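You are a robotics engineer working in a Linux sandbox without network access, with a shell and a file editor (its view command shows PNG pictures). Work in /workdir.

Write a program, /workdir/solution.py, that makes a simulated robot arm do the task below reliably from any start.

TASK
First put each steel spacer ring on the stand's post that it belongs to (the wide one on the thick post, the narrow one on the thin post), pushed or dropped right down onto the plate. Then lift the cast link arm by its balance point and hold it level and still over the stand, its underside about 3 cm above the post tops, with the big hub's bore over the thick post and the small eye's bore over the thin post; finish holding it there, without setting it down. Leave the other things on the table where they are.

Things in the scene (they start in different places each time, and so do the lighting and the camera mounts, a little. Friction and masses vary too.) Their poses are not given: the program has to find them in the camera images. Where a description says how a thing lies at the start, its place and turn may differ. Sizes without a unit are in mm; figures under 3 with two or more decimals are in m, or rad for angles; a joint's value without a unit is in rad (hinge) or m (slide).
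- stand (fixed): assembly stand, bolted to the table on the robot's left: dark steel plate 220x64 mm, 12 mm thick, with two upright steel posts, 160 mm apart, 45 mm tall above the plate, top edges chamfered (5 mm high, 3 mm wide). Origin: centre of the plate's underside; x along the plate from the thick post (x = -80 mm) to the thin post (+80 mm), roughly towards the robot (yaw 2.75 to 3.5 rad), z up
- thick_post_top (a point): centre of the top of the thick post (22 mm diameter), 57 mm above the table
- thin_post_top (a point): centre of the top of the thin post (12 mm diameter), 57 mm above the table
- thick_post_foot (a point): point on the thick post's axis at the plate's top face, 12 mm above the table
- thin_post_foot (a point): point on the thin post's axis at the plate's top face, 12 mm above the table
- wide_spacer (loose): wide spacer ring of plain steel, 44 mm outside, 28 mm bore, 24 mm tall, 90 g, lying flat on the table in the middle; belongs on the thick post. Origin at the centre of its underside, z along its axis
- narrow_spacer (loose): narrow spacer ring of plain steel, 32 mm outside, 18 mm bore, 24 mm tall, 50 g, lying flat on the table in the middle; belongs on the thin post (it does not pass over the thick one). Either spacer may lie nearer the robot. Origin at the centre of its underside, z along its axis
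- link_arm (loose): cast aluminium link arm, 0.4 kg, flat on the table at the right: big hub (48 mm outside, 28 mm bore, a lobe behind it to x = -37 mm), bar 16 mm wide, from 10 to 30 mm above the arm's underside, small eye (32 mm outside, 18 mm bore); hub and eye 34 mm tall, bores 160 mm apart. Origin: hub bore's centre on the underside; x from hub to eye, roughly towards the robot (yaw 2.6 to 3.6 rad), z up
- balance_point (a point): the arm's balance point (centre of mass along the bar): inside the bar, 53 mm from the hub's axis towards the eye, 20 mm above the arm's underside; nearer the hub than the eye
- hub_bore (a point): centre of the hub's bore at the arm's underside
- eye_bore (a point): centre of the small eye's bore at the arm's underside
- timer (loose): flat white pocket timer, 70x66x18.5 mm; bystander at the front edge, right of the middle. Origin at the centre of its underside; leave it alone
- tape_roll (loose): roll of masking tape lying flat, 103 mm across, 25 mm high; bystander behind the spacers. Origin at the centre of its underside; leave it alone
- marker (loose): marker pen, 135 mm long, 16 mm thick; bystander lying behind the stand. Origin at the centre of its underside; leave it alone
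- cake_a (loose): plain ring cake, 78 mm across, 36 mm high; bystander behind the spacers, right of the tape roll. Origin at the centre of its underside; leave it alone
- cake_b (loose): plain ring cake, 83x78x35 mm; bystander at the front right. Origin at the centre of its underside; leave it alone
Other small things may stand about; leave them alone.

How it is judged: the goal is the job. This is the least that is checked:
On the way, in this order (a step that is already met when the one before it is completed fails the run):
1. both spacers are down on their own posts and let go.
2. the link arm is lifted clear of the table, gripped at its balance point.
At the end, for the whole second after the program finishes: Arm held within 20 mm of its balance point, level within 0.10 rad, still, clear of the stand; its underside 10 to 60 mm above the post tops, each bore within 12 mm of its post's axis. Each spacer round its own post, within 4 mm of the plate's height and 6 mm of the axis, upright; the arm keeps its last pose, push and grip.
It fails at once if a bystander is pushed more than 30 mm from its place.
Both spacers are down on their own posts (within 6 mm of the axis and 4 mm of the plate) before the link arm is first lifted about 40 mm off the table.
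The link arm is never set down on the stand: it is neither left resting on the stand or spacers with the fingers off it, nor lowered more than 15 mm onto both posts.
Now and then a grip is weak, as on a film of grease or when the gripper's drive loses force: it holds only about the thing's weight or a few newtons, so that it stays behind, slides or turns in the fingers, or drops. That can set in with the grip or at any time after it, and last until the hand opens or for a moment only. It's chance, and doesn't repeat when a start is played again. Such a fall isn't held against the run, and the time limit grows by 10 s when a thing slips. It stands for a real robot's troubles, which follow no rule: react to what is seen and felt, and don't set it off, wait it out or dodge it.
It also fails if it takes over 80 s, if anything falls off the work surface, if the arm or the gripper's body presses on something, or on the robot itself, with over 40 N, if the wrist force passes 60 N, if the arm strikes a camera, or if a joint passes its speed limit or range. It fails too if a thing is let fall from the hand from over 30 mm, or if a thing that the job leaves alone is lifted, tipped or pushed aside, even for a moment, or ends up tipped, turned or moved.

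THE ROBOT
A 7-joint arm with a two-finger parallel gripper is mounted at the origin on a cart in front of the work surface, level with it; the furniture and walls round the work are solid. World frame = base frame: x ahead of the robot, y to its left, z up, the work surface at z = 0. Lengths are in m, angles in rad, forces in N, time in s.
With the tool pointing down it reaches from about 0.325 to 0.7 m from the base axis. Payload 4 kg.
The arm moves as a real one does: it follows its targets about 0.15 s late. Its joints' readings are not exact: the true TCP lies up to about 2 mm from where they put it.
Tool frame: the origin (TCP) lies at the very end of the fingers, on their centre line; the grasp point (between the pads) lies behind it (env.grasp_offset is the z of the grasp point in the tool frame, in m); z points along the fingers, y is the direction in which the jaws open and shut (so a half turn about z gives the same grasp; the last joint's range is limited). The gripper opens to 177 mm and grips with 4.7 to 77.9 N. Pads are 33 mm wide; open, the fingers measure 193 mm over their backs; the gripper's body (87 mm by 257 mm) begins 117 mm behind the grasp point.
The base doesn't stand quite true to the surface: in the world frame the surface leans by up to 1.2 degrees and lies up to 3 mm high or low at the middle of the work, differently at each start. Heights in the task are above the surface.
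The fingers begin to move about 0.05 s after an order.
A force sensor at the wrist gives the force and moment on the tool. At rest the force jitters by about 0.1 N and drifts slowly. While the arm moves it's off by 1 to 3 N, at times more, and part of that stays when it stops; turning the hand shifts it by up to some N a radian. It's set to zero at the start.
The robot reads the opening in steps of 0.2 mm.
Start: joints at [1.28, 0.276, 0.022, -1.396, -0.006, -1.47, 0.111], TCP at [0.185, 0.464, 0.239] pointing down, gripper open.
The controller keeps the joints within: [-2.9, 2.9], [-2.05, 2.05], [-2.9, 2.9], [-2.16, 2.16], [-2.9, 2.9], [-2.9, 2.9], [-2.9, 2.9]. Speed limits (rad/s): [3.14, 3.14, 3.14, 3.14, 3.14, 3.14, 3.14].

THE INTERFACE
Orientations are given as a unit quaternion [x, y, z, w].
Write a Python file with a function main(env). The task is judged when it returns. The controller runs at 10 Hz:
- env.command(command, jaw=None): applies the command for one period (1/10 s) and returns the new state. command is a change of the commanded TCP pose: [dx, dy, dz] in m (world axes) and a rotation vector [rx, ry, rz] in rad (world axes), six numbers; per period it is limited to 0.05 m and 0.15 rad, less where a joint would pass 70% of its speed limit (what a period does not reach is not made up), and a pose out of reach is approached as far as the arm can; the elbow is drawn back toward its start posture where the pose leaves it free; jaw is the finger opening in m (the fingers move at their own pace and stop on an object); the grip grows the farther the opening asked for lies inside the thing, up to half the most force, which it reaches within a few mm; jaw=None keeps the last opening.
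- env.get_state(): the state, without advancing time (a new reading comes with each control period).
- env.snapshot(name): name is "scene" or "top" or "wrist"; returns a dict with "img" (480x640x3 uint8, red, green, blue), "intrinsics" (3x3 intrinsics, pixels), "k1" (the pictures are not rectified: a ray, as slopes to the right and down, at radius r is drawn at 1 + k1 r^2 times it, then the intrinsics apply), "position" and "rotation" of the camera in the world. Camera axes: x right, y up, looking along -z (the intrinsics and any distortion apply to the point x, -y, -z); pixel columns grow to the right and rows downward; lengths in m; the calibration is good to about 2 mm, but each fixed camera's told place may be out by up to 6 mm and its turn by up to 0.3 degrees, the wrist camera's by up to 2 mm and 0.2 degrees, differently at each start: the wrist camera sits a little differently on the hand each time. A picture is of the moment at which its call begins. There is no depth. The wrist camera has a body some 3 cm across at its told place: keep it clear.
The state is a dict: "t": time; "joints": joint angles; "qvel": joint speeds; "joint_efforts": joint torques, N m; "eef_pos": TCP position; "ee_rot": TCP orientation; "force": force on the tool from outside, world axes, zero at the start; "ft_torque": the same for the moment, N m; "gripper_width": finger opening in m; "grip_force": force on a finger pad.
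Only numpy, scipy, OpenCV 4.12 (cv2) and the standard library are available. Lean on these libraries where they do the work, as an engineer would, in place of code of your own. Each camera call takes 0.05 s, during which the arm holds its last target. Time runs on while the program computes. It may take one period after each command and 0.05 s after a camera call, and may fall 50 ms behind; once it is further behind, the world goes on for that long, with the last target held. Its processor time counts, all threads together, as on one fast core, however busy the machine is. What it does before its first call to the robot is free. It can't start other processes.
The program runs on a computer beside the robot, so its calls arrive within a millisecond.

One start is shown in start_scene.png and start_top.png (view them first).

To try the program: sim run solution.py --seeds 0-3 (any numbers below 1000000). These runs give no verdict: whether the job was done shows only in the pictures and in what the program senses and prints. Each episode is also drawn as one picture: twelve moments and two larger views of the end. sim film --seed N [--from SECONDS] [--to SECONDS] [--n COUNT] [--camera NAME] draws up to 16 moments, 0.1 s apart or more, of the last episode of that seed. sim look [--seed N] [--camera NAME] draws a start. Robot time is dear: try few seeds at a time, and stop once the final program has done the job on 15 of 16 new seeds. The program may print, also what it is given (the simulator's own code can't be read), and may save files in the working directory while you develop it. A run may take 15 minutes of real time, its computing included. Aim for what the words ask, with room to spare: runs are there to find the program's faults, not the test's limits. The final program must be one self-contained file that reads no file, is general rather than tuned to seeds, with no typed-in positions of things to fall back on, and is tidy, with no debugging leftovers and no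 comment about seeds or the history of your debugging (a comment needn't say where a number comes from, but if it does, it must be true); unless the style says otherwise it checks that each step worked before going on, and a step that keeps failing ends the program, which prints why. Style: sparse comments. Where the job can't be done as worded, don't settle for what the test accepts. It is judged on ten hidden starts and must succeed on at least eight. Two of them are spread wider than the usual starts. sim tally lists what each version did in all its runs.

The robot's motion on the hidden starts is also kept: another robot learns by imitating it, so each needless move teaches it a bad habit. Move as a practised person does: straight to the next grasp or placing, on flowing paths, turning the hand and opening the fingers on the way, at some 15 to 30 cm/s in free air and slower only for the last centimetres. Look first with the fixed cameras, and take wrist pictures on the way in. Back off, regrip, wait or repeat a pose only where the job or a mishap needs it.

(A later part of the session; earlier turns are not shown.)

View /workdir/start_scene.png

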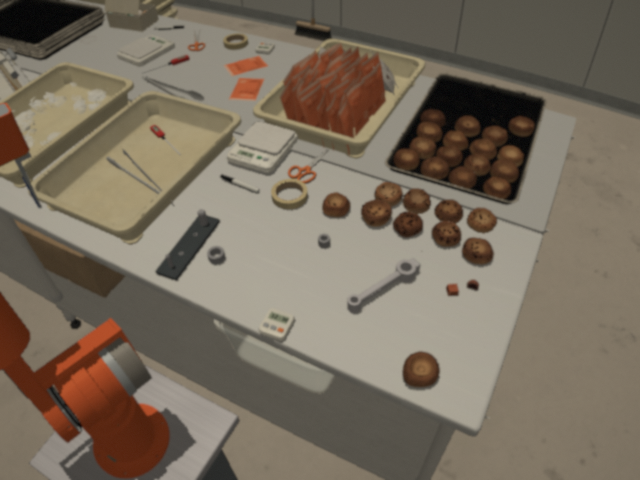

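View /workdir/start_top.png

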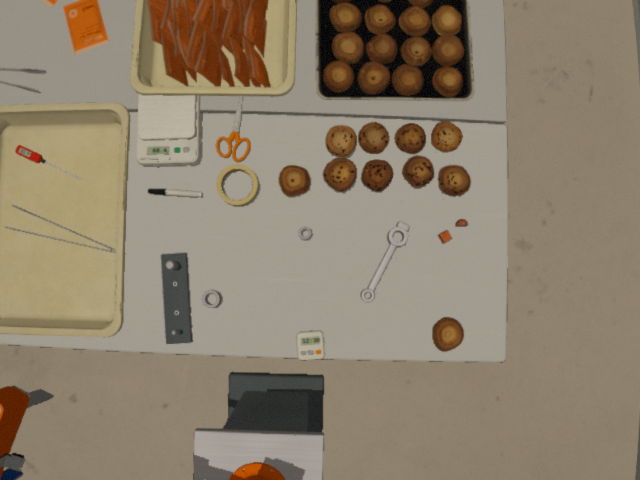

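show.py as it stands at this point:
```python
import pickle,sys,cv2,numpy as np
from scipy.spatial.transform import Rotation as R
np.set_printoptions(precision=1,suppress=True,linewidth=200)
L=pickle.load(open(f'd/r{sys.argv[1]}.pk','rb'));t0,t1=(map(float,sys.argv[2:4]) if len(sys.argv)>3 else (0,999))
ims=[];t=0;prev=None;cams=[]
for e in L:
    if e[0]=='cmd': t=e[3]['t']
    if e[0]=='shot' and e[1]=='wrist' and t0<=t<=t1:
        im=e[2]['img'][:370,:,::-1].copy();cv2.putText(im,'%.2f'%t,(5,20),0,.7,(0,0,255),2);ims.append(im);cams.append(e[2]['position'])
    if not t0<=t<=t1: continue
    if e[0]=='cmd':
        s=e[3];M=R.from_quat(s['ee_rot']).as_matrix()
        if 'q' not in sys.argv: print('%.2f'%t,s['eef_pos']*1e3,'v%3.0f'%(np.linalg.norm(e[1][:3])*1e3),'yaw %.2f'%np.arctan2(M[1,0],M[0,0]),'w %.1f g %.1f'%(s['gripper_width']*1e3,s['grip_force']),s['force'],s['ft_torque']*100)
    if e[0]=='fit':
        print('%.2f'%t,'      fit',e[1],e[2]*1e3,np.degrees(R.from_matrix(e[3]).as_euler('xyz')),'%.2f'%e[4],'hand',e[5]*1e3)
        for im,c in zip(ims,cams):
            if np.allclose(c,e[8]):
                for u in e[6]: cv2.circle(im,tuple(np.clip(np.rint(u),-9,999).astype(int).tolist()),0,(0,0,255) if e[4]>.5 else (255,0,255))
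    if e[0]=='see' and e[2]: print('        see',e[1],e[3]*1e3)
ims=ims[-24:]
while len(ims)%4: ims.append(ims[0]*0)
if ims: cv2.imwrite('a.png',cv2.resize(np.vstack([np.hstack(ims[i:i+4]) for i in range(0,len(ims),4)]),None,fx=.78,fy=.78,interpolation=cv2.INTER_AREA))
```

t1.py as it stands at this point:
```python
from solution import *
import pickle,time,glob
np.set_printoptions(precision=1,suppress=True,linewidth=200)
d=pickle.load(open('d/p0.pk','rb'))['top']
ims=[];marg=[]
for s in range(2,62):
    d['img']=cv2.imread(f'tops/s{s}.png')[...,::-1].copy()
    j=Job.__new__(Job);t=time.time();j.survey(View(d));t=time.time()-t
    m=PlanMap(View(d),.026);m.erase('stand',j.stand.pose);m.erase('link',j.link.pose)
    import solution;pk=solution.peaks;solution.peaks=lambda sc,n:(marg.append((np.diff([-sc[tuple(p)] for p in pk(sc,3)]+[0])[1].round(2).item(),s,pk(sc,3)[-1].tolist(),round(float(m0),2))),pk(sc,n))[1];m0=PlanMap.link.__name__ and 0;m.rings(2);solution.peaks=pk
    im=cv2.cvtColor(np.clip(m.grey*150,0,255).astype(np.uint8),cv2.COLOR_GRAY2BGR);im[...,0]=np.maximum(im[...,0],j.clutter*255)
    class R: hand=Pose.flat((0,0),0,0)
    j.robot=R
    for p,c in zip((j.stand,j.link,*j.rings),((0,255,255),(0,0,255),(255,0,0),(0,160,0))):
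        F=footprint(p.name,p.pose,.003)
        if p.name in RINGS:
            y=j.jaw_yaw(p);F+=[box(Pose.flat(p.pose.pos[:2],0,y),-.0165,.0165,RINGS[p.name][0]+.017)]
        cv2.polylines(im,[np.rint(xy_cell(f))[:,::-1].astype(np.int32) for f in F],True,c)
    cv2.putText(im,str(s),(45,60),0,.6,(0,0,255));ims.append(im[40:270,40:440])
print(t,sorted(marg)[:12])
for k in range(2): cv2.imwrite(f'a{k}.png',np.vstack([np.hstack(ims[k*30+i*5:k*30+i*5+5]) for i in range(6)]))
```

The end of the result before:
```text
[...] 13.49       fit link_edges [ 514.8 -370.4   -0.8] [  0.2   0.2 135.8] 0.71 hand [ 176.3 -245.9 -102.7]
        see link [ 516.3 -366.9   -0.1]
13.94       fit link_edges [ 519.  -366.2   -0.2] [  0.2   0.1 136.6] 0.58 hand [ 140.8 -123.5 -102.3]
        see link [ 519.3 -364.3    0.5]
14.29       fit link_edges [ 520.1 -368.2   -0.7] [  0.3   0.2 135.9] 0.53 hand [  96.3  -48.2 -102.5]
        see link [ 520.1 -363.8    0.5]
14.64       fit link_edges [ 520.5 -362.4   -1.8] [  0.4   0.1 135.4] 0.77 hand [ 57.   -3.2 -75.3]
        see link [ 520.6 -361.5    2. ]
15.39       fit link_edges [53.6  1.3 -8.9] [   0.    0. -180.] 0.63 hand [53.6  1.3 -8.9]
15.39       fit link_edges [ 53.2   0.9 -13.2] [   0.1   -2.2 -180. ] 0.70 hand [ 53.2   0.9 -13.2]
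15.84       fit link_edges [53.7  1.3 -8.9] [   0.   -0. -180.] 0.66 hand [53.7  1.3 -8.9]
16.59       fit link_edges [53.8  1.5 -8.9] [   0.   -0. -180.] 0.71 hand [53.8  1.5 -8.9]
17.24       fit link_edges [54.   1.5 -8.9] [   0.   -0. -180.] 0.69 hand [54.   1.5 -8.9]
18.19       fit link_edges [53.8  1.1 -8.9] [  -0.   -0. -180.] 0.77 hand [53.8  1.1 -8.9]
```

```bash
cd /workdir; python3 show.py 38 3 8 | grep -v 'fit\|see' | head -50; sed -n '1,40p;/^class Robot/,$p' solution.py; awk 'length>120' solution.py
```

```text
3.06 [521.2 -49.6 103.8] v 22 yaw 0.10 w 50.1 g 0.0 [-0.1 -1.5  1.3] [-7.   2.5 -2.3]
3.16 [529.8 -59.2  91.7] v 22 yaw 0.10 w 50.1 g 0.0 [ 1.5 -1.6  0.7] [ -3.1 -11.8  -2.5]
3.26 [537.2 -67.9  75.2] v 23 yaw 0.10 w 50.1 g 0.0 [ 0.2 -0.6  0.7] [-0.  -0.1 -2.4]
3.41 [540.5 -75.8  49.9] v 17 yaw 0.10 w 50.1 g 0.0 [ 0.1 -0.6  1. ] [ 1.3  0.4 -2.4]
3.51 [541.8 -75.8  35.6] v 11 yaw 0.10 w 50.1 g 0.0 [ 0.6 -1.  -0.9] [-0.5  1.4 -2.8]
3.61 [542.2 -74.   23.2] v  7 yaw 0.10 w 50.1 g 0.0 [-0.1  0.8  0.1] [ 6.3 -1.7 -0.7]
3.71 [541.9 -74.4  14.2] v  3 yaw 0.10 w 50.1 g 0.0 [-1.  -0.4  0.1] [ 0.2 -0.6 -2. ]
3.81 [541.7 -75.1   8.9] v  0 yaw 0.10 w 50.1 g 0.0 [-0.1 -0.5 -0.4] [ 0.1 -0.4 -2.1]
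3.91 [541.7 -75.5   6.9] v  0 yaw 0.10 w 45.6 g 0.0 [ 0.4 -0.5  0.3] [-0.5 -0.4 -1.7]
4.01 [541.4 -75.8   5.9] v  0 yaw 0.10 w 31.9 g 39.0 [ 0.2 -0.2  4.5] [12.1  2.2 -1.9]
4.16 [541.4 -75.8   5.9] v  4 yaw 0.10 w 31.9 g 39.0 [ 0.4 -0.1  6.7] [20.7 -4.5 -3.1]
4.26 [541.3 -75.9   7. ] v 12 yaw 0.10 w 31.9 g 38.9 [ 1.8 -0.7 -2.1] [ -1.  -20.9  -2.3]
4.36 [537.  -75.5  15.4] v 20 yaw 0.10 w 31.9 g 38.9 [ 0.1 -1.7 -1.8] [-0.8  2.2 -1.4]
4.46 [537.6 -74.5  32.7] v 24 yaw 0.10 w 31.9 g 38.9 [ 0.2 -0.8 -0.9] [-0.1 -2.6 -2.3]
4.61 [538.  -69.4  58.8] v 21 yaw 0.09 w 31.9 g 38.9 [ 0.3 -0.9 -0.3] [-1.7 -5.8 -0.9]
4.71 [535.4 -62.   73.1] v 21 yaw 0.09 w 31.9 g 38.9 [ 0.9 -2.  -0.1] [-20.7   1.1  -2.5]
4.81 [533.5 -44.8  85.7] v 25 yaw 0.09 w 31.9 g 38.9 [ 0.6 -1.  -0.3] [-5.   2.3 -2.9]
4.91 [531.3 -22.7  93.8] v 28 yaw 0.09 w 31.9 g 38.9 [ 2.2 -1.7  0.1] [-4.2 -2.5 -2.8]
5.01 [525.2   3.2  96.2] v 28 yaw 0.09 w 31.9 g 38.9 [ 1.3 -0.7  0.8] [-1.  -1.1 -1.6]
5.16 [516.   38.6  97.1] v 28 yaw 0.09 w 31.9 g 38.9 [ 0.5 -1.4 -0.3] [-8.2 -1.5 -2.4]
5.26 [511.7  57.3  97.5] v 27 yaw 0.09 w 31.9 g 38.9 [ 2.  -2.6 -0.2] [-13.5  -5.   -1.8]
5.36 [505.2  83.7  98.3] v 27 yaw 0.09 w 31.9 g 38.9 [ 1.8 -1.8  0.5] [-1.  -0.4 -1. ]
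5.46 [498.4 111.4  98. ] v 23 yaw 0.09 w 31.9 g 38.9 [-1.1  0.7  0.7] [18.6  5.  -2.9]
5.56 [492.7 134.4  95.1] v 15 yaw 0.09 w 31.9 g 38.9 [ 0.6  0.6 -0.9] [10.2  2.4 -2.5]
5.71 [488.1 154.1  89.2] v  9 yaw 0.09 w 31.9 g 38.9 [ 0.1 -0.6  0.6] [ 9.1 -1.  -2.2]
5.81 [486.5 158.   81.8] v  7 yaw 0.09 w 31.9 g 38.9 [-0.3 -0.6 -0.2] [ 5.3  0.7 -2.7]
5.91 [485.9 158.9  73.8] v  7 yaw 0.09 w 31.9 g 38.9 [ 0.3 -1.4 -0.6] [-0.3 -2.3 -3. ]
6.01 [485.5 159.8  66.2] v  7 yaw 0.10 w 31.9 g 38.9 [ 0.1  0.1 -0.6] [ 0.6  0.  -1.1]
6.11 [485.3 160.   58.8] v  7 yaw 0.10 w 31.9 g 38.9 [-0.  -0.7 -0. ] [ 2.4 -0.5 -2.3]
6.21 [485.4 159.7  51.6] v  7 yaw 0.10 w 31.9 g 38.9 [ 0.3 -0.3  0.2] [ 1.3 -0.2  0. ]
6.31 [485.4 159.5  44.6] v  7 yaw 0.10 w 31.9 g 38.9 [ 0.4 -0.8  0.5] [ 2.4 -0.6 -2.9]
6.41 [485.4 159.3  37.5] v  7 yaw 0.10 w 31.9 g 38.9 [ 0.9 -1.2 -0.4] [ 0.5 -0.7 -2. ]
6.51 [485.3 159.2  30.8] v  4 yaw 0.10 w 31.9 g 38.9 [ 0.6 -0.8 -0.9] [ 0.9 -0.5 -2. ]
6.61 [485.2 159.1  26.2] v  0 yaw 0.10 w 31.9 g 38.9 [ 0.4 -0.5 -0.5] [ 0.6 -1.2 -3.1]
6.71 [485.4 159.1  24.7] v  0 yaw 0.10 w 36.2 g 0.0 [ 0.3 -0.8  0.3] [ 0.1 -0.4 -1.2]
6.81 [485.6 159.2  24.4] v  0 yaw 0.10 w 47.9 g 0.0 [ 0.3 -0.6  0.3] [ 1.9 -0.9 -1.1]
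6.91 [485.7 159.2  24.3] v  4 yaw 0.10 w 49.6 g 0.0 [ 0.5 -0.4  0.6] [ 2.3 -1.2 -0.9]
7.01 [483.5 158.3  24.9] v 12 yaw 0.10 w 49.9 g 0.0 [-0.5 -0.7 -0.6] [ 1.1  2.4 -2.6]
7.11 [481.3 157.4  34. ] v 20 yaw 0.10 w 50.1 g 0.0 [ 0.2 -0.8 -0.8] [-1.6  0.4 -2.2]
7.21 [484.3 158.4  50.6] v 18 yaw 0.10 w 50.1 g 0.0 [ 2.6 -0.1 -1. ] [ 10.6 -21.6  -2.5]
7.36 [484.9 156.6  72.3] v 16 yaw 0.10 w 50.1 g 0.0 [ 0.8 -0.1  0. ] [ 6.9  0.2 -2.7]
7.46 [484.7 150.5  83.8] v 19 yaw 0.10 w 54.4 g 0.0 [ 0.6 -0.   0.7] [ 9.1 -2.9 -3.4]
7.56 [485.3 137.2  94.1] v 27 yaw 0.10 w 61.0 g 0.0 [-0.1  0.9  1. ] [12.6 -1.4 -1.7]
7.66 [488.3 114.8 102. ] v 28 yaw 0.10 w 61.8 g 0.0 [-0.  -0.   1.4] [ 7.  -4.6 -1.5]
7.81 [489.2  77.8 105.6] v 28 yaw 0.10 w 62.1 g 0.0 [ 0.7 -2.8  1. ] [-16.1  -1.7  -3.3]
7.91 [488.6  58.6 105.6] v 28 yaw 0.10 w 62.1 g 0.0 [ 1.5 -0.   0.8] [15.2 -0.8 -2.4]
"""Put two spacer rings on their posts, then hold the link arm level over the stand."""
import copy

import cv2
import numpy as np
from scipy.optimize import least_squares
from scipy.spatial.transform import Rotation

cv2.setNumThreads(1)

RINGS = {"wide": (0.022, 0.014), "narrow": (0.016, 0.009)}  # outer and bore radius
POSTS = {"wide": (-0.08, 0.011), "narrow": (0.08, 0.006)}  # place along the plate, radius
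RING_H, PLATE_H, POST_H, LINK_H = 0.024, 0.012, 0.057, 0.034
BALANCE, BAR_WIDTH, BAR_TOP, HOVER = 0.053, 0.016, 0.029, 0.03
TIP_HEIGHT = 0.009  # finger ends above the underside of a gripped part
FINGER_GAP, SQUEEZE, RING_DROP = 0.009, 0.007, 0.004
CRUISE, CREEP, ACCEL, TURN_RATE = 0.28, 0.07, 0.8, 1.1
PERIOD, ARM_LAG = 0.1, 0.15
START_TCP = np.array([0.185, 0.464, 0.239])
TOUCH, FIRM_GRIP = 8.0, 15.0  # N
TRIES = 4

# How far a pose may stray from its guess: x, y, z and turns about them.
RESTING = [0.02, 0.02, 0.003, 0.01, 0.01, 0.04]
FLAT = [0.02, 0.02, 0.001, 0.01, 0.01, 0.1]
CLAMPED = [0.004, 0.004, 1e-4, 1e-3, 1e-3, 0.003]
SLIPPING = [0.01, 0.003, 0.012, 0.003, 0.2, 0.003]  # in the hand's frame
LOOSE = [0.02, 0.02, 0.012, 0.2, 0.2, 0.1]

CELL = 0.002
MAP_X, MAP_Y = np.arange(0.25, 0.83, CELL), np.arange(-0.52, 0.44, CELL)
UP = np.array([0.0, 0.0, 1.0])


class Failure(Exception):
    """The job cannot go on."""


class Mishap(Exception):
    """A step went wrong and may be tried again."""
class Robot:
    """The hand's frame is the tool's, turned over so that z points up when the fingers point down."""

    def __init__(self, env):
        self.env = env
        self.read(env.get_state())
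        # The arm starts sagging a few millimetres from its commanded pose.
        self.sent = self.hand.levelled() + [*np.clip(START_TCP - self.hand.pos, -0.008, 0.008), 0, 0, 0]
        self.targets = [self.sent] * 5
        self.hand_before, self.trim = self.hand, np.zeros(6)
        self.jaw = None
        self.forces = [self.force]
        self.mount = camera_pose(env.snapshot("wrist")).inv() * self.hand

    def read(self, state):
        self.hand = Pose(state["eef_pos"], Rotation.from_quat(state["ee_rot"]).as_matrix() * [1, -1, -1])
        self.opening, self.grip_force, self.force = state["gripper_width"], state["grip_force"], state["force"]

    @property
    def target(self):
        return self.targets[-1]

    @property
    def touching(self):
        extra = self.force - np.median(self.forces, axis=0)
        return extra[2] > TOUCH or np.hypot(*extra[:2]) > 1.5 * TOUCH

    def holds(self, width):
        return abs(self.opening - width) < 0.003 or (self.opening > width and self.grip_force > 1)

    def step(self, target=None):
        target = target or self.target
        d = (target + self.trim) - self.sent
        for part, limit in ((d[:3], 0.045), (d[3:], 0.14)):
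            part *= min(1, limit / max(np.linalg.norm(part), 1e-9))
        self.sent, self.hand_before = self.sent + d, self.hand
        self.read(self.env.command(d, self.jaw))
        self.targets = self.targets[1:] + [target]
        self.forces = self.forces[-12:] + [self.force]
        if np.abs(self.targets[0] - target).max() < 5e-4 and not self.touching:
            self.trim += 0.2 * np.clip(target - self.hand, -0.01, 0.01)

    def picture(self):
        shot = self.env.snapshot("wrist")
        velocity = (self.target - self.hand_before) / (PERIOD + ARM_LAG)
        return WristView(shot, camera_pose(shot) * self.mount, velocity, self.opening)

    def travel(self, goal, top=0.0, rise=0.0, fall=0.0, creep=0.0, within=0.004):
        """Flow to `goal()`, which may shift on the way; yields the path length left after each period."""
        start, end = self.target, goal()
        turn = (end - start)[3:]
        points = arch(start.pos, end.pos, top, rise, fall) if top or rise else np.array([start.pos, end.pos])
        shift = np.zeros(6)
        for *pos, done, left in schedule(points, np.linalg.norm(turn), creep):
            shift += 0.7 * ((goal() - end) - shift)
            self.step(Pose(pos, start.rot) + np.r_[0, 0, 0, done * turn] + done * shift)
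            yield left
        for _ in range(12):
            if np.linalg.norm(goal().pos - self.hand.pos) < within:
                return
            self.step(goal())
            yield 0.0
        if np.linalg.norm(goal().pos - self.hand.pos) > 0.008:
            raise Mishap("the hand did not get to its place")

    def go(self, pose, **shape):
        """Move to a fixed pose, or as far as there is room."""
        for _ in self.travel(lambda: pose, **shape):
            if self.touching:
                self.back_off()
                return

    def back_off(self):
        self.step(self.hand.raised(0.001))
        self.step()

    def halt(self):
        for _ in range(2):
            self.step(self.target + 0.45 * (self.target - self.targets[-2]))

    def close(self, width):
        """Grip a part, opening and closing once more if the grip is weak."""
        for _ in range(2):
            self.jaw, on_part = width - SQUEEZE, 0
            for _ in range(6):
                self.step()
                on_part += abs(self.opening - width) < 0.003
                if on_part and self.grip_force > FIRM_GRIP:
                    return
                if on_part == 3:
                    break
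            if on_part < 3:
                break
            self.release(width)
        raise Mishap("the fingers got no firm grip")

    def release(self, width):
        self.jaw = width + 2 * FINGER_GAP
        for _ in range(8):
            self.step()
            if self.opening > width + 0.005 and self.grip_force < 0.5:
                return
        raise Failure("the fingers do not come free")


# ---------------------------------------------------------------- the job

class Grip:
    """A carried part's pose in the hand, followed in the wrist pictures."""

    def __init__(self, part, view):
        self.part, self.first_view = part, view
        pos = view.hand.inv()(part.pose.pos)
        self.held = self.gripped = Pose.flat(pos[:2], pos[2], np.pi * (part.name == "link"))
        self.hand = view.hand  # where the hand last had the part
        self.skew = None  # a single picture's bias in depth and lean
        self.weak = 0  # periods in a row with little grip force

    def fit(self, view, sigma, pitch=0.0):
        pads = Pose([0, 0, 0.01])
        guess = (pads + [0, 0, 0, 0, pitch, 0]) * pads.inv() * self.held
        return view.from_hand().fit(self.part.edges, guess, sigma, 0.008)[:2]

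    def feel(self, robot):
        if not robot.holds(self.part.width):
            raise Mishap("it slipped out of the fingers")
        self.hand = robot.hand
        self.weak = self.weak + 1 if robot.grip_force < FIRM_GRIP else 0
        if self.skew is None:
            pose, support = self.fit(self.first_view, CLAMPED)
            if support > 0.4:
                self.held = self.gripped = pose
            self.skew = np.clip(self.fit(self.first_view, SLIPPING)[0] - self.held, -0.02, 0.02)

    def see(self, view):
        """A small slip is allowed for; a large one needs a new grip."""
        pose, support = self.fit(view, CLAMPED)
        if support > 0.55 and abs(pose.pos[0] - self.held.pos[0]) < 0.0008:
            return
        pose, support = max((self.fit(view, SLIPPING, pitch) for pitch in np.linspace(-0.3, 0.3, 7)), key=lambda f: f[1])
        if support < 0.4:
            raise Mishap("it has shifted in the fingers")
        self.held = pose + -self.skew
        self.held = self.fit(view, CLAMPED)[0]
        slide = (self.held * self.gripped.inv())([0, 0, 0.01]) - (0, 0, 0.01)
        if np.linalg.norm(slide) > 0.009 or self.held.tilt > (0.045 if self.part.name == "link" else 0.13):
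            raise Mishap("it has shifted in the fingers")


class Job:
    def __init__(self, env):
        self.robot = Robot(env)
        self.survey(View(env.snapshot("top")))
        self.grip = None
        self.unchecked = None  # a ring let go on its post but not yet seen there

    def survey(self, view):
        plan = PlanMap(view, 0.026)
        self.clutter = plan.clutter()
        stand = plan.stand()
        if stand is None:
            raise Failure("the stand is not to be seen")
        plan.erase("stand", stand)
        score, link = plan.link(np.pi)
        if score < 0.3:
            raise Failure("the link arm is not to be seen")
        plan.erase("link", link)
        centres = [xy for xy, _ in sorted(plan.rings(2), key=lambda ring: -ring[1])]
        if len(centres) < 2:
            raise Failure("the spacers are not to be seen")
        eye = view.camera.pos  # the plate's top lies below the map's plane
        stand.pos[:2] += (stand.pos - eye)[:2] * (0.026 - PLATE_H) / eye[2]
        self.stand, self.link = Part("stand", stand_edges, stand), Part("link", link_edges, link, BAR_WIDTH)
        self.rings = [Part(name, ring_edges(name), Pose.flat(xy, 0), 2 * RINGS[name][0])
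                      for name, xy in zip(RINGS, centres)]
        self.scene = Scene([self.stand, self.link, *self.rings])
        for part in self.scene.rows:
            paint(self.clutter, footprint(part.name, part.pose, 0.006), 0)

    def seat(self, ring):
        return self.stand.pose([POSTS[ring.name][0], 0, PLATE_H])

    def post_tops(self):
        return self.stand.pose.pos[2] + POST_H

    def over_stand(self, pos, margin=0.0):
        return (abs(self.stand.pose.inv()(pos)[:2]) < (0.11 + margin, 0.032 + margin)).all()

    def ring_order(self):
        def length(order):
            stops = [self.robot.hand.pos, *(p for r in order for p in (r.pose.pos, self.seat(r))), self.link.pose.pos]
            return np.linalg.norm(np.diff(stops, axis=0), axis=1).sum()
        return min(self.rings, self.rings[::-1], key=length)

    def jaw_yaw(self, ring):
        """The hand's turn that leaves the fingers room beside the ring, with little turning."""
        if ring.pose.tilt > 0.15:
            return wrap(2 * np.arctan2(ring.pose.rot[1, 2], ring.pose.rot[0, 2])) / 2
        clutter = self.clutter.copy()
        paint(clutter, footprint("stand", self.stand.guess), 0.1 if self.over_stand(ring.pose.pos) else 0.7)
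        for part in (self.link, *self.rings):
            if part is not ring:
                paint(clutter, footprint(part.name, part.guess), 1)
        for x, r in POSTS.values():
            paint(clutter, [arc(self.stand.pose([x, 0, 0])[:2], r + 0.003, 12)[0]], 3)
        x, y = np.meshgrid(np.linspace(-0.024, 0.024, 17), ring.width / 2 + np.linspace(0.004, 0.028, 9))
        fingers = np.vstack([np.c_[x.ravel(), side * y.ravel()] for side in (-1, 1)])
        yaws = np.linspace(-1.5, 1.5, 31)
        cells = xy_cell(np.einsum("ija,pj->api", rot2(yaws), fingers) + ring.guess.pos[:2])
        crowding = sample(clutter, cells[..., ::-1]).mean(1)
        usual = (wrap(self.link.pose.yaw + np.pi) + np.clip(self.robot.hand.yaw, -0.6, 0.6)) / 2
        usual = self.robot.target.yaw if ring.mishaps else usual
        return yaws[(crowding + 0.015 * (yaws - usual) ** 2).argmin()]

    def watch(self, motion, look, marks, early, eager=lambda left: False):
        """Run a motion and hand `look` wrist pictures: on setting off if `early`, and as the path left passes each mark.

        A picture is worked on in the period after it is taken, so that the arm is not kept waiting."""
        view = None
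        for n, left in enumerate(motion):
            looked = view is not None
            if looked:
                look(view)
                view = None
            yield left
            if (early and n == 3) or (n > 3 * early and not looked and (eager(left) or marks and left < marks[0])):
                marks = [m for m in marks if m < left - 0.02]
                view = self.robot.picture()

    def is_seated(self, ring, view):
        seat = Pose(self.seat(ring))
        top = join(*(at_height(arc((0, 0), r, 48), RING_H) for r in RINGS[ring.name]))
        pose, support, _ = view.fit(lambda eye: top, seat, CLAMPED, 0.005)
        return support > 0.4 and np.linalg.norm(pose.pos - seat.pos) < 0.0055

    def pick(self, part, grasp):
        robot, seen = self.robot, part.mishaps > 0 and part.sights > 0
        others = [p for p in (self.stand, *self.rings, self.link) if p is not part and not p.seated]

        def look(view):
            nonlocal seen
            ring, self.unchecked = self.unchecked, None
            if ring and not self.is_seated(ring, view):
                raise Mishap("it is not down on its post", ring)
            seen |= self.scene.see(part, view)
            for other in [p for p in others if p.sights < 3 and view.visible(p.edges, p.pose) > 0.5][:2]:
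                self.scene.see(other, view)

        robot.jaw = part.width + 2 * FINGER_GAP if self.unchecked is None else robot.jaw
        rise = max(0, self.post_tops() + 0.008 - robot.target.pos[2])
        overhead = np.linalg.norm((grasp().pos - robot.target.pos)[:2]) < 0.005
        shape = {} if overhead else dict(top=self.post_tops() + 0.048, rise=rise, fall=self.upright_part(part, 0.04))
        motion = robot.travel(grasp, creep=0.012, **shape)
        marks = [0.55, 0.42] * (not self.stand.sights) + [0.3, 0.2, 0.115, 0.052] if not overhead else []
        for left in self.watch(motion, look, marks, self.unchecked is not None, lambda left: not seen and left < 0.1):
            if robot.hand.pos[2] > self.post_tops():
                robot.jaw = part.width + 2 * FINGER_GAP
            if left < 0.035 and not seen:
                raise Mishap("it is not where it was expected")
            if robot.touching:
                robot.back_off()
                raise Mishap("the fingers ran into something")
        if not part.mishaps:
            part.home = part.pose.levelled()
        robot.close(part.width)
        self.grip = Grip(part, robot.picture())

    def upright_part(self, part, usual):
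        """How much of the path at a part must be upright: more if it has fallen near the posts."""
        if part.mishaps and self.over_stand(part.pose.pos, 0.06 if part is self.link else 0.02):
            return max(usual, self.post_tops() + 0.006 - part.pose.pos[2])
        return usual

    def place_ring(self, ring):
        robot, yaw = self.robot, self.jaw_yaw(ring)

        def grasp():
            lean = ring.pose.unspun() if ring.pose.tilt > 0.1 else Pose(ring.pose.pos)
            return lean * Pose.flat((0, 0), TIP_HEIGHT, yaw)

        def goal():
            drop = RING_DROP + 0.3 * abs(grip.held.pos[2] - grip.gripped.pos[2])
            return Pose.flat(self.seat(ring)[:2], self.seat(ring)[2] + drop, yaw) * grip.held.inv()

        def look(view):
            grip.see(view)
            view.hide((view.hand * grip.held)(ring.edges(UP)[0] * 1.1))
            self.scene.see(self.stand, view)

        self.pick(ring, grasp)
        grip = self.grip
        motion = robot.travel(goal, goal().pos[2] + 0.075, self.upright_part(ring, 0.015), 0.051, 0.054)
        for left in self.watch(motion, look, [0.2, 0.075], True):
            if left < 0.04 and not robot.holds(ring.width):
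                robot.halt()  # it is already round its post and falls into place
                break
            grip.feel(robot)
            # Once well on the way, a weakly held ring is as near its post as a place to put it down.
            if grip.weak >= 2 and np.linalg.norm(robot.hand.pos - ring.pose.pos) < 0.04:
                raise Mishap("the grip went weak")
            if robot.touching and left < 0.1:
                robot.back_off()
                if robot.hand.pos[2] > goal().pos[2] + 0.015:
                    raise Mishap("it caught on its post")
                break
        robot.release(ring.width)
        self.grip, self.unchecked = None, ring
        self.note_seated(ring)

    def note_seated(self, ring):
        ring.seated = True
        self.scene.reset(ring, Pose(self.seat(ring)))

    def hold_link(self):
        robot, link = self.robot, self.link

        def grasp():
            return (link.pose if link.pose.tilt > 0.06 else link.pose.levelled()) * Pose.flat((BALANCE, 0), TIP_HEIGHT, np.pi)

        def goal():
            hub = self.stand.pose([POSTS["wide"][0], 0, POST_H])
            return Pose.flat(hub[:2], self.post_tops() + HOVER, self.stand.pose.yaw) * grip.held.inv()

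        def feel():
            grip.feel(robot)
            if grip.weak >= 2:
                raise Mishap("the grip went weak")
            if robot.touching and robot.hand.pos[2] > link.pose.pos[2] + 0.03:
                robot.back_off()
                raise Mishap("it ran into something")

        self.pick(link, grasp)
        grip = self.grip
        motion = robot.travel(goal, goal().pos[2], self.upright_part(link, 0.015), 0, 0.008, 0.003)
        for _ in range(TRIES):
            for _ in self.watch(motion, grip.see, [0.3, 0.15], True):
                feel()
            for n in range(6):
                before, view = robot.hand, robot.picture() if n == 1 else None
                robot.step()
                feel()
                if view:
                    grip.see(view)
                if n >= 1 and np.linalg.norm(robot.hand.pos - before.pos) < 0.0005:
                    break
            miss = goal() - robot.hand
            if np.linalg.norm(miss[:3]) < 0.004 and np.linalg.norm(miss[3:]) < 0.02 and not grip.weak:
                return
            motion = robot.travel(goal, within=0.002)
        raise Mishap("it does not keep still in the fingers")

    def put_back(self, grip):
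        """Set a badly held part down where it first lay."""
        robot, part = self.robot, grip.part
        home = part.home if part is self.link else Pose.flat(part.home.pos[:2], part.home.pos[2], robot.hand.yaw)
        held = grip.held if grip.held.tilt < 0.5 else grip.gripped
        place = home.raised(0.003 + 0.017 * np.sin(held.tilt)) * held.inv()
        far = np.linalg.norm((place.pos - robot.target.pos)[:2]) > 0.015
        top = self.post_tops() + 0.03 + 0.1 * held.tilt - held.pos[2]
        shape = dict(top=top, rise=np.clip(top - 0.015 - robot.target.pos[2], 0, 0.06), fall=0.03) if far else {}
        for left in robot.travel(lambda: place, creep=0.025, **shape):
            if not robot.holds(part.width):
                robot.halt()
                return
            grip.hand = robot.hand
            if robot.touching and left < 0.1:
                robot.back_off()
                break
        robot.release(part.width)

    def ground(self, xy):
        known = np.array([self.stand.pose.pos] + [p.home.pos for p in (self.link, *self.rings) if p.sights or p.mishaps])
        return np.average(known[:, 2], weights=1 / (((known[:, :2] - xy) ** 2).sum(1) + 1e-3))

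    def guesses(self, part, view):
        """Where a lost part may be, likeliest first, each with how far its pose may stray."""
        yield part.home, FLAT
        level = self.ground(view.hand.pos[:2])
        if part is self.link:
            yield self.stand.pose * Pose([POSTS["wide"][0], 0, PLATE_H + RING_H]), FLAT
            for z in (0, 0.02, 0.04) if self.over_stand(view.hand.pos, 0.15) else (0,):
                plan = PlanMap(view, level + z + 0.032)
                for ring in self.rings:
                    plan.erase(ring.name, ring.pose)
                pose = plan.link(view.hand.yaw + np.pi)[1]
                if pose and z == 0:
                    yield pose.raised(self.ground(pose.pos[:2])), FLAT
                if pose:
                    yield pose.raised(level + z), LOOSE
            return
        yield from ((Pose(self.seat(ring)), FLAT) for ring in self.rings if ring is not part and not ring.seated)
        plan = PlanMap(view, level + 0.027)
        plan.erase("link", self.link.pose)
        spots = [Pose.flat(xy, self.ground(xy) + PLATE_H * self.over_stand(np.r_[xy, 0])) for xy, _ in plan.rings(5)]
        yield from ((spot, sigma) for sigma in (FLAT, LOOSE) for spot in spots)

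    def recognise(self, part, view):
        """The part's pose in a wrist picture and how far it may stray, or None."""
        lookalikes = []
        if part is not self.link:
            lookalikes = [self.link.pose.pos, self.link.pose([0.16, 0, 0])]
            lookalikes += [r.pose.pos for r in self.rings if r is not part and (r.sights or r.seated)]
            lookalikes += [self.seat(r) for r in self.rings if r.width > part.width]
        best, most = None, 0.48
        for guess, sigma in self.guesses(part, view):
            if view.visible(part.edges, guess) < 0.3:
                continue
            pose, support, _ = view.fit(part.edges, guess, sigma, 0.016)
            support -= 0.07 * (sigma is LOOSE)
            if part is self.link and view.check(lambda eye: at_height(BAR_SIDES, BAR_TOP), pose) < 0.35:
                continue  # without its bar, the two seated spacers would pass for the link arm
            taken = any(np.linalg.norm((p - pose.pos)[:2]) < 0.025 for p in lookalikes)
            if support > most and pose.pos[2] > self.ground(pose.pos[:2]) - 0.008 and not taken:
                best, most = (pose, sigma), support
            if most > 0.65:
                break
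        return best

    def find(self, part, last):
        """Look for a part lost with the hand at `last`, from ever higher up."""
        robot = self.robot
        part.seated = False
        viewpoints = [(0.13, 0.06), (0.2, 0.11), (0.3, 0.05)]  # height, and distance back towards the base
        if last.pos[2] < self.post_tops() and np.linalg.norm((last.pos - robot.target.pos)[:2]) < 0.02:
            viewpoints.insert(0, (max(part.pose.pos[2] + 0.05, robot.target.pos[2] + 0.001), 0))
        for height, back in viewpoints:
            spot, rise = robot.target.raised(height - robot.target.pos[2]), 0
            if back:
                spot = Pose.flat(last.pos[:2], height, robot.target.yaw) * Pose([-back, 0, 0])
                spot.pos[:2] *= np.clip(np.hypot(*spot.pos[:2]), 0.35, 0.76 - height / 2) / np.hypot(*spot.pos[:2])
                rise = max(0, self.post_tops() + 0.01 - robot.target.pos[2])
            robot.go(spot, rise=rise, within=0.015)
            view = robot.picture()
            if part is not self.link and self.is_seated(part, view):
                return self.note_seated(part)
            found = self.recognise(part, view)
            if found:
                self.scene.reset(part, *found)
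                self.scene.see(part, view)
                return
        raise Failure(f"the {part.name} is nowhere to be seen lying flat")

    def recover(self, part):
        robot, grip, self.grip = self.robot, self.grip, None
        robot.halt()
        if grip and robot.holds(part.width):
            self.put_back(grip)
        robot.jaw = part.width + 2 * FINGER_GAP
        self.find(part, grip.hand if grip else part.pose * Pose([BALANCE * (part is self.link), 0, 0]))

    def run(self):
        order = self.ring_order()
        while True:
            part = next((ring for ring in order if not ring.seated), self.link)
            try:
                if part is self.link:
                    return self.hold_link()
                self.place_ring(part)
            except Mishap as mishap:
                part = mishap.part or part
                part.mishaps += 1
                print(f"{part.name}: {mishap}")
                if part.mishaps > TRIES:
                    raise Failure(f"the {part.name} went wrong {part.mishaps} times") from mishap
                self.recover(part)


def main(env):
    try:
        Job(env).run()
        print("Both spacers are on their posts and the link arm is held over the stand.")
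    except (Failure, Mishap) as why:
        print("Stopped:", why)
        pose, support = max((self.fit(view, SLIPPING, pitch) for pitch in np.linspace(-0.3, 0.3, 7)), key=lambda f: f[1])
        """Run a motion and hand `look` wrist pictures: on setting off if `early`, and as the path left passes each mark.
            return (link.pose if link.pose.tilt > 0.06 else link.pose.levelled()) * Pose.flat((BALANCE, 0), TIP_HEIGHT, np.pi)
        known = np.array([self.stand.pose.pos] + [p.home.pos for p in (self.link, *self.rings) if p.sights or p.mishaps])
```

```bash
cd /workdir; python3 - <<'E'
s=open('solution.py').read()
def rep(a,b):
    global s
    assert s.count(a)==1,a
    s=s.replace(a,b)
rep('''        pose, support = max((self.fit(view, SLIPPING, pitch) for pitch in np.linspace(-0.3, 0.3, 7)), key=lambda f: f[1])
''','''        fits = [self.fit(view, SLIPPING, pitch) for pitch in np.linspace(-0.3, 0.3, 7)]
        pose, support = max(fits, key=lambda fit: fit[1])
''')
rep('''Run a motion and hand `look` wrist pictures: on setting off if `early`, and as the path left passes each mark.
''','''Run a motion and give `look` wrist pictures: on setting off if `early`, and at each mark of path left.
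''')
rep('''            return (link.pose if link.pose.tilt > 0.06 else link.pose.levelled()) * Pose.flat((BALANCE, 0), TIP_HEIGHT, np.pi)
''','''            lean = link.pose if link.pose.tilt > 0.06 else link.pose.levelled()
            return lean * Pose.flat((BALANCE, 0), TIP_HEIGHT, np.pi)
''')
rep('''        known = np.array([self.stand.pose.pos] + [p.home.pos for p in (self.link, *self.rings) if p.sights or p.mishaps])
''','''        """The table's height, from the things that have been measured on it."""
        known = np.array([self.stand.pose.pos] + [p.home.pos for p in (self.link, *self.rings) if p.sights])
''')
rep('''        if not part.mishaps:
            part.home''','''        if not part.mishaps or (part.pose.tilt < 0.06 and not self.over_stand(part.pose.pos, 0.06)):
            part.home''')
rep("Set a badly held part down where it first lay.","Set a badly held part down where it last lay flat on the table.")
rep('''            if robot.touching and left < 0.1:
                robot.back_off()
                if robot''','''            if left < 0.065 and not self.stand.sights:
                raise Mishap("the wrist camera has not found the stand")
            if robot.touching and left < 0.1:
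                robot.back_off()
                if robot''')
rep('''and self.grip_force < 0.5:
                return''','''and self.grip_force < 0.5:
                self.forces = [self.force]
                return''')
rep('''        pose, support = max(fits''','''        pose, support = max(fits''')
rep('''raise Failure(f"the {part.name} is nowhere to be seen lying flat")''','''raise Failure(f"{part.name}: it is nowhere to be seen lying flat")''')
rep('''raise Failure(f"the {part.name} went wrong {part.mishaps} times")''','''raise Failure(f"{part.name}: {mishap}, and {part.mishaps} tries have failed")''')
open('solution.py','w').write(s)
E
awk 'length>120' solution.py; python3 t1.py; sim run solution.py --seeds 1000-1007
```

```text
0.14937829971313477 [(0.06, 52, [125, 267], 0.0), (0.12, 41, [63, 215], 0.0), (0.14, 8, [70, 214], 0.0), (0.14, 11, [127, 238], 0.0), (0.15, 15, [72, 209], 0.0), (0.15, 30, [125, 196], 0.0), (0.16, 12, [75, 220], 0.0), (0.18, 20, [221, 183], 0.0), (0.18, 56, [245, 288], 0.0), (0.19, 31, [75, 218], 0.0), (0.19, 44, [119, 217], 0.0), (0.2, 25, [196, 293], 0.0)]
seed 1000: ran (19.41 s, 0.06 s of it while the program computed)
  peaks (forces smoothed over 0.04 s; joint_speed as a share of its limit): {'wrist_N': 11.16, 'joint_speed': 0.35}
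  printed:
    Both spacers are on their posts and the link arm is held over the stand.
seed 1001: ran (18.05 s)
  peaks (forces smoothed over 0.04 s; joint_speed as a share of its limit): {'wrist_N': 9.48, 'joint_speed': 0.23}
  printed:
    Both spacers are on their posts and the link arm is held over the stand.
seed 1002: ran (19.72 s, 0.07 s of it while the program computed)
  peaks (forces smoothed over 0.04 s; joint_speed as a share of its limit): {'wrist_N': 9.08, 'joint_speed': 0.25}
  printed:
    Both spacers are on their posts and the link arm is held over the stand.
seed 1003: ran (17.77 s, 0.07 s of it while the program computed)
  peaks (forces smoothed over 0.04 s; joint_speed as a share of its limit): {'wrist_N': 10.5, 'joint_speed': 0.33}
  printed:
    Both spacers are on their posts and the link arm is held over the stand.
seed 1004: ran (22.09 s, 0.09 s of it while the program computed)
  peaks (forces smoothed over 0.04 s; joint_speed as a share of its limit): {'wrist_N': 8.62, 'joint_speed': 0.27}
  printed:
    link: it slipped out of the fingers
    Both spacers are on their posts and the link arm is held over the stand.
seed 1005: ran (20.98 s, 0.08 s of it while the program computed)
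  peaks (forces smoothed over 0.04 s; joint_speed as a share of its limit): {'wrist_N': 10.56, 'joint_speed': 0.2}
  printed:
    narrow: the grip went weak
    Both spacers are on their posts and the link arm is held over the stand.
seed 1006: ran (19.27 s, 0.07 s of it while the program computed)
  peaks (forces smoothed over 0.04 s; joint_speed as a share of its limit): {'wrist_N': 9.41, 'joint_speed': 0.2}
  printed:
    Both spacers are on their posts and the link arm is held over the stand.
seed 1007: ran (18.87 s, 0.07 s of it while the program computed)
  peaks (forces smoothed over 0.04 s; joint_speed as a share of its limit): {'wrist_N': 9.94, 'joint_speed': 0.2}
  printed:
    Both spacers are on their posts and the link arm is held over the stand.
seed 1000 drawn, picture: /workdir/pics/film_48_1000.png
seed 1001 drawn, picture: /workdir/pics/film_48_1001.png
seed 1002 drawn, picture: /workdir/pics/film_48_1002.png
seed 1003 drawn, picture: /workdir/pics/film_48_1003.png
seed 1004 drawn, picture: /workdir/pics/film_48_1004.png
seed 1005 drawn, picture: /workdir/pics/film_48_1005.png
seed 1006 drawn, picture: /workdir/pics/film_48_1006.png
seed 1007 drawn, picture: /workdir/pics/film_48_1007.png
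8 run
```

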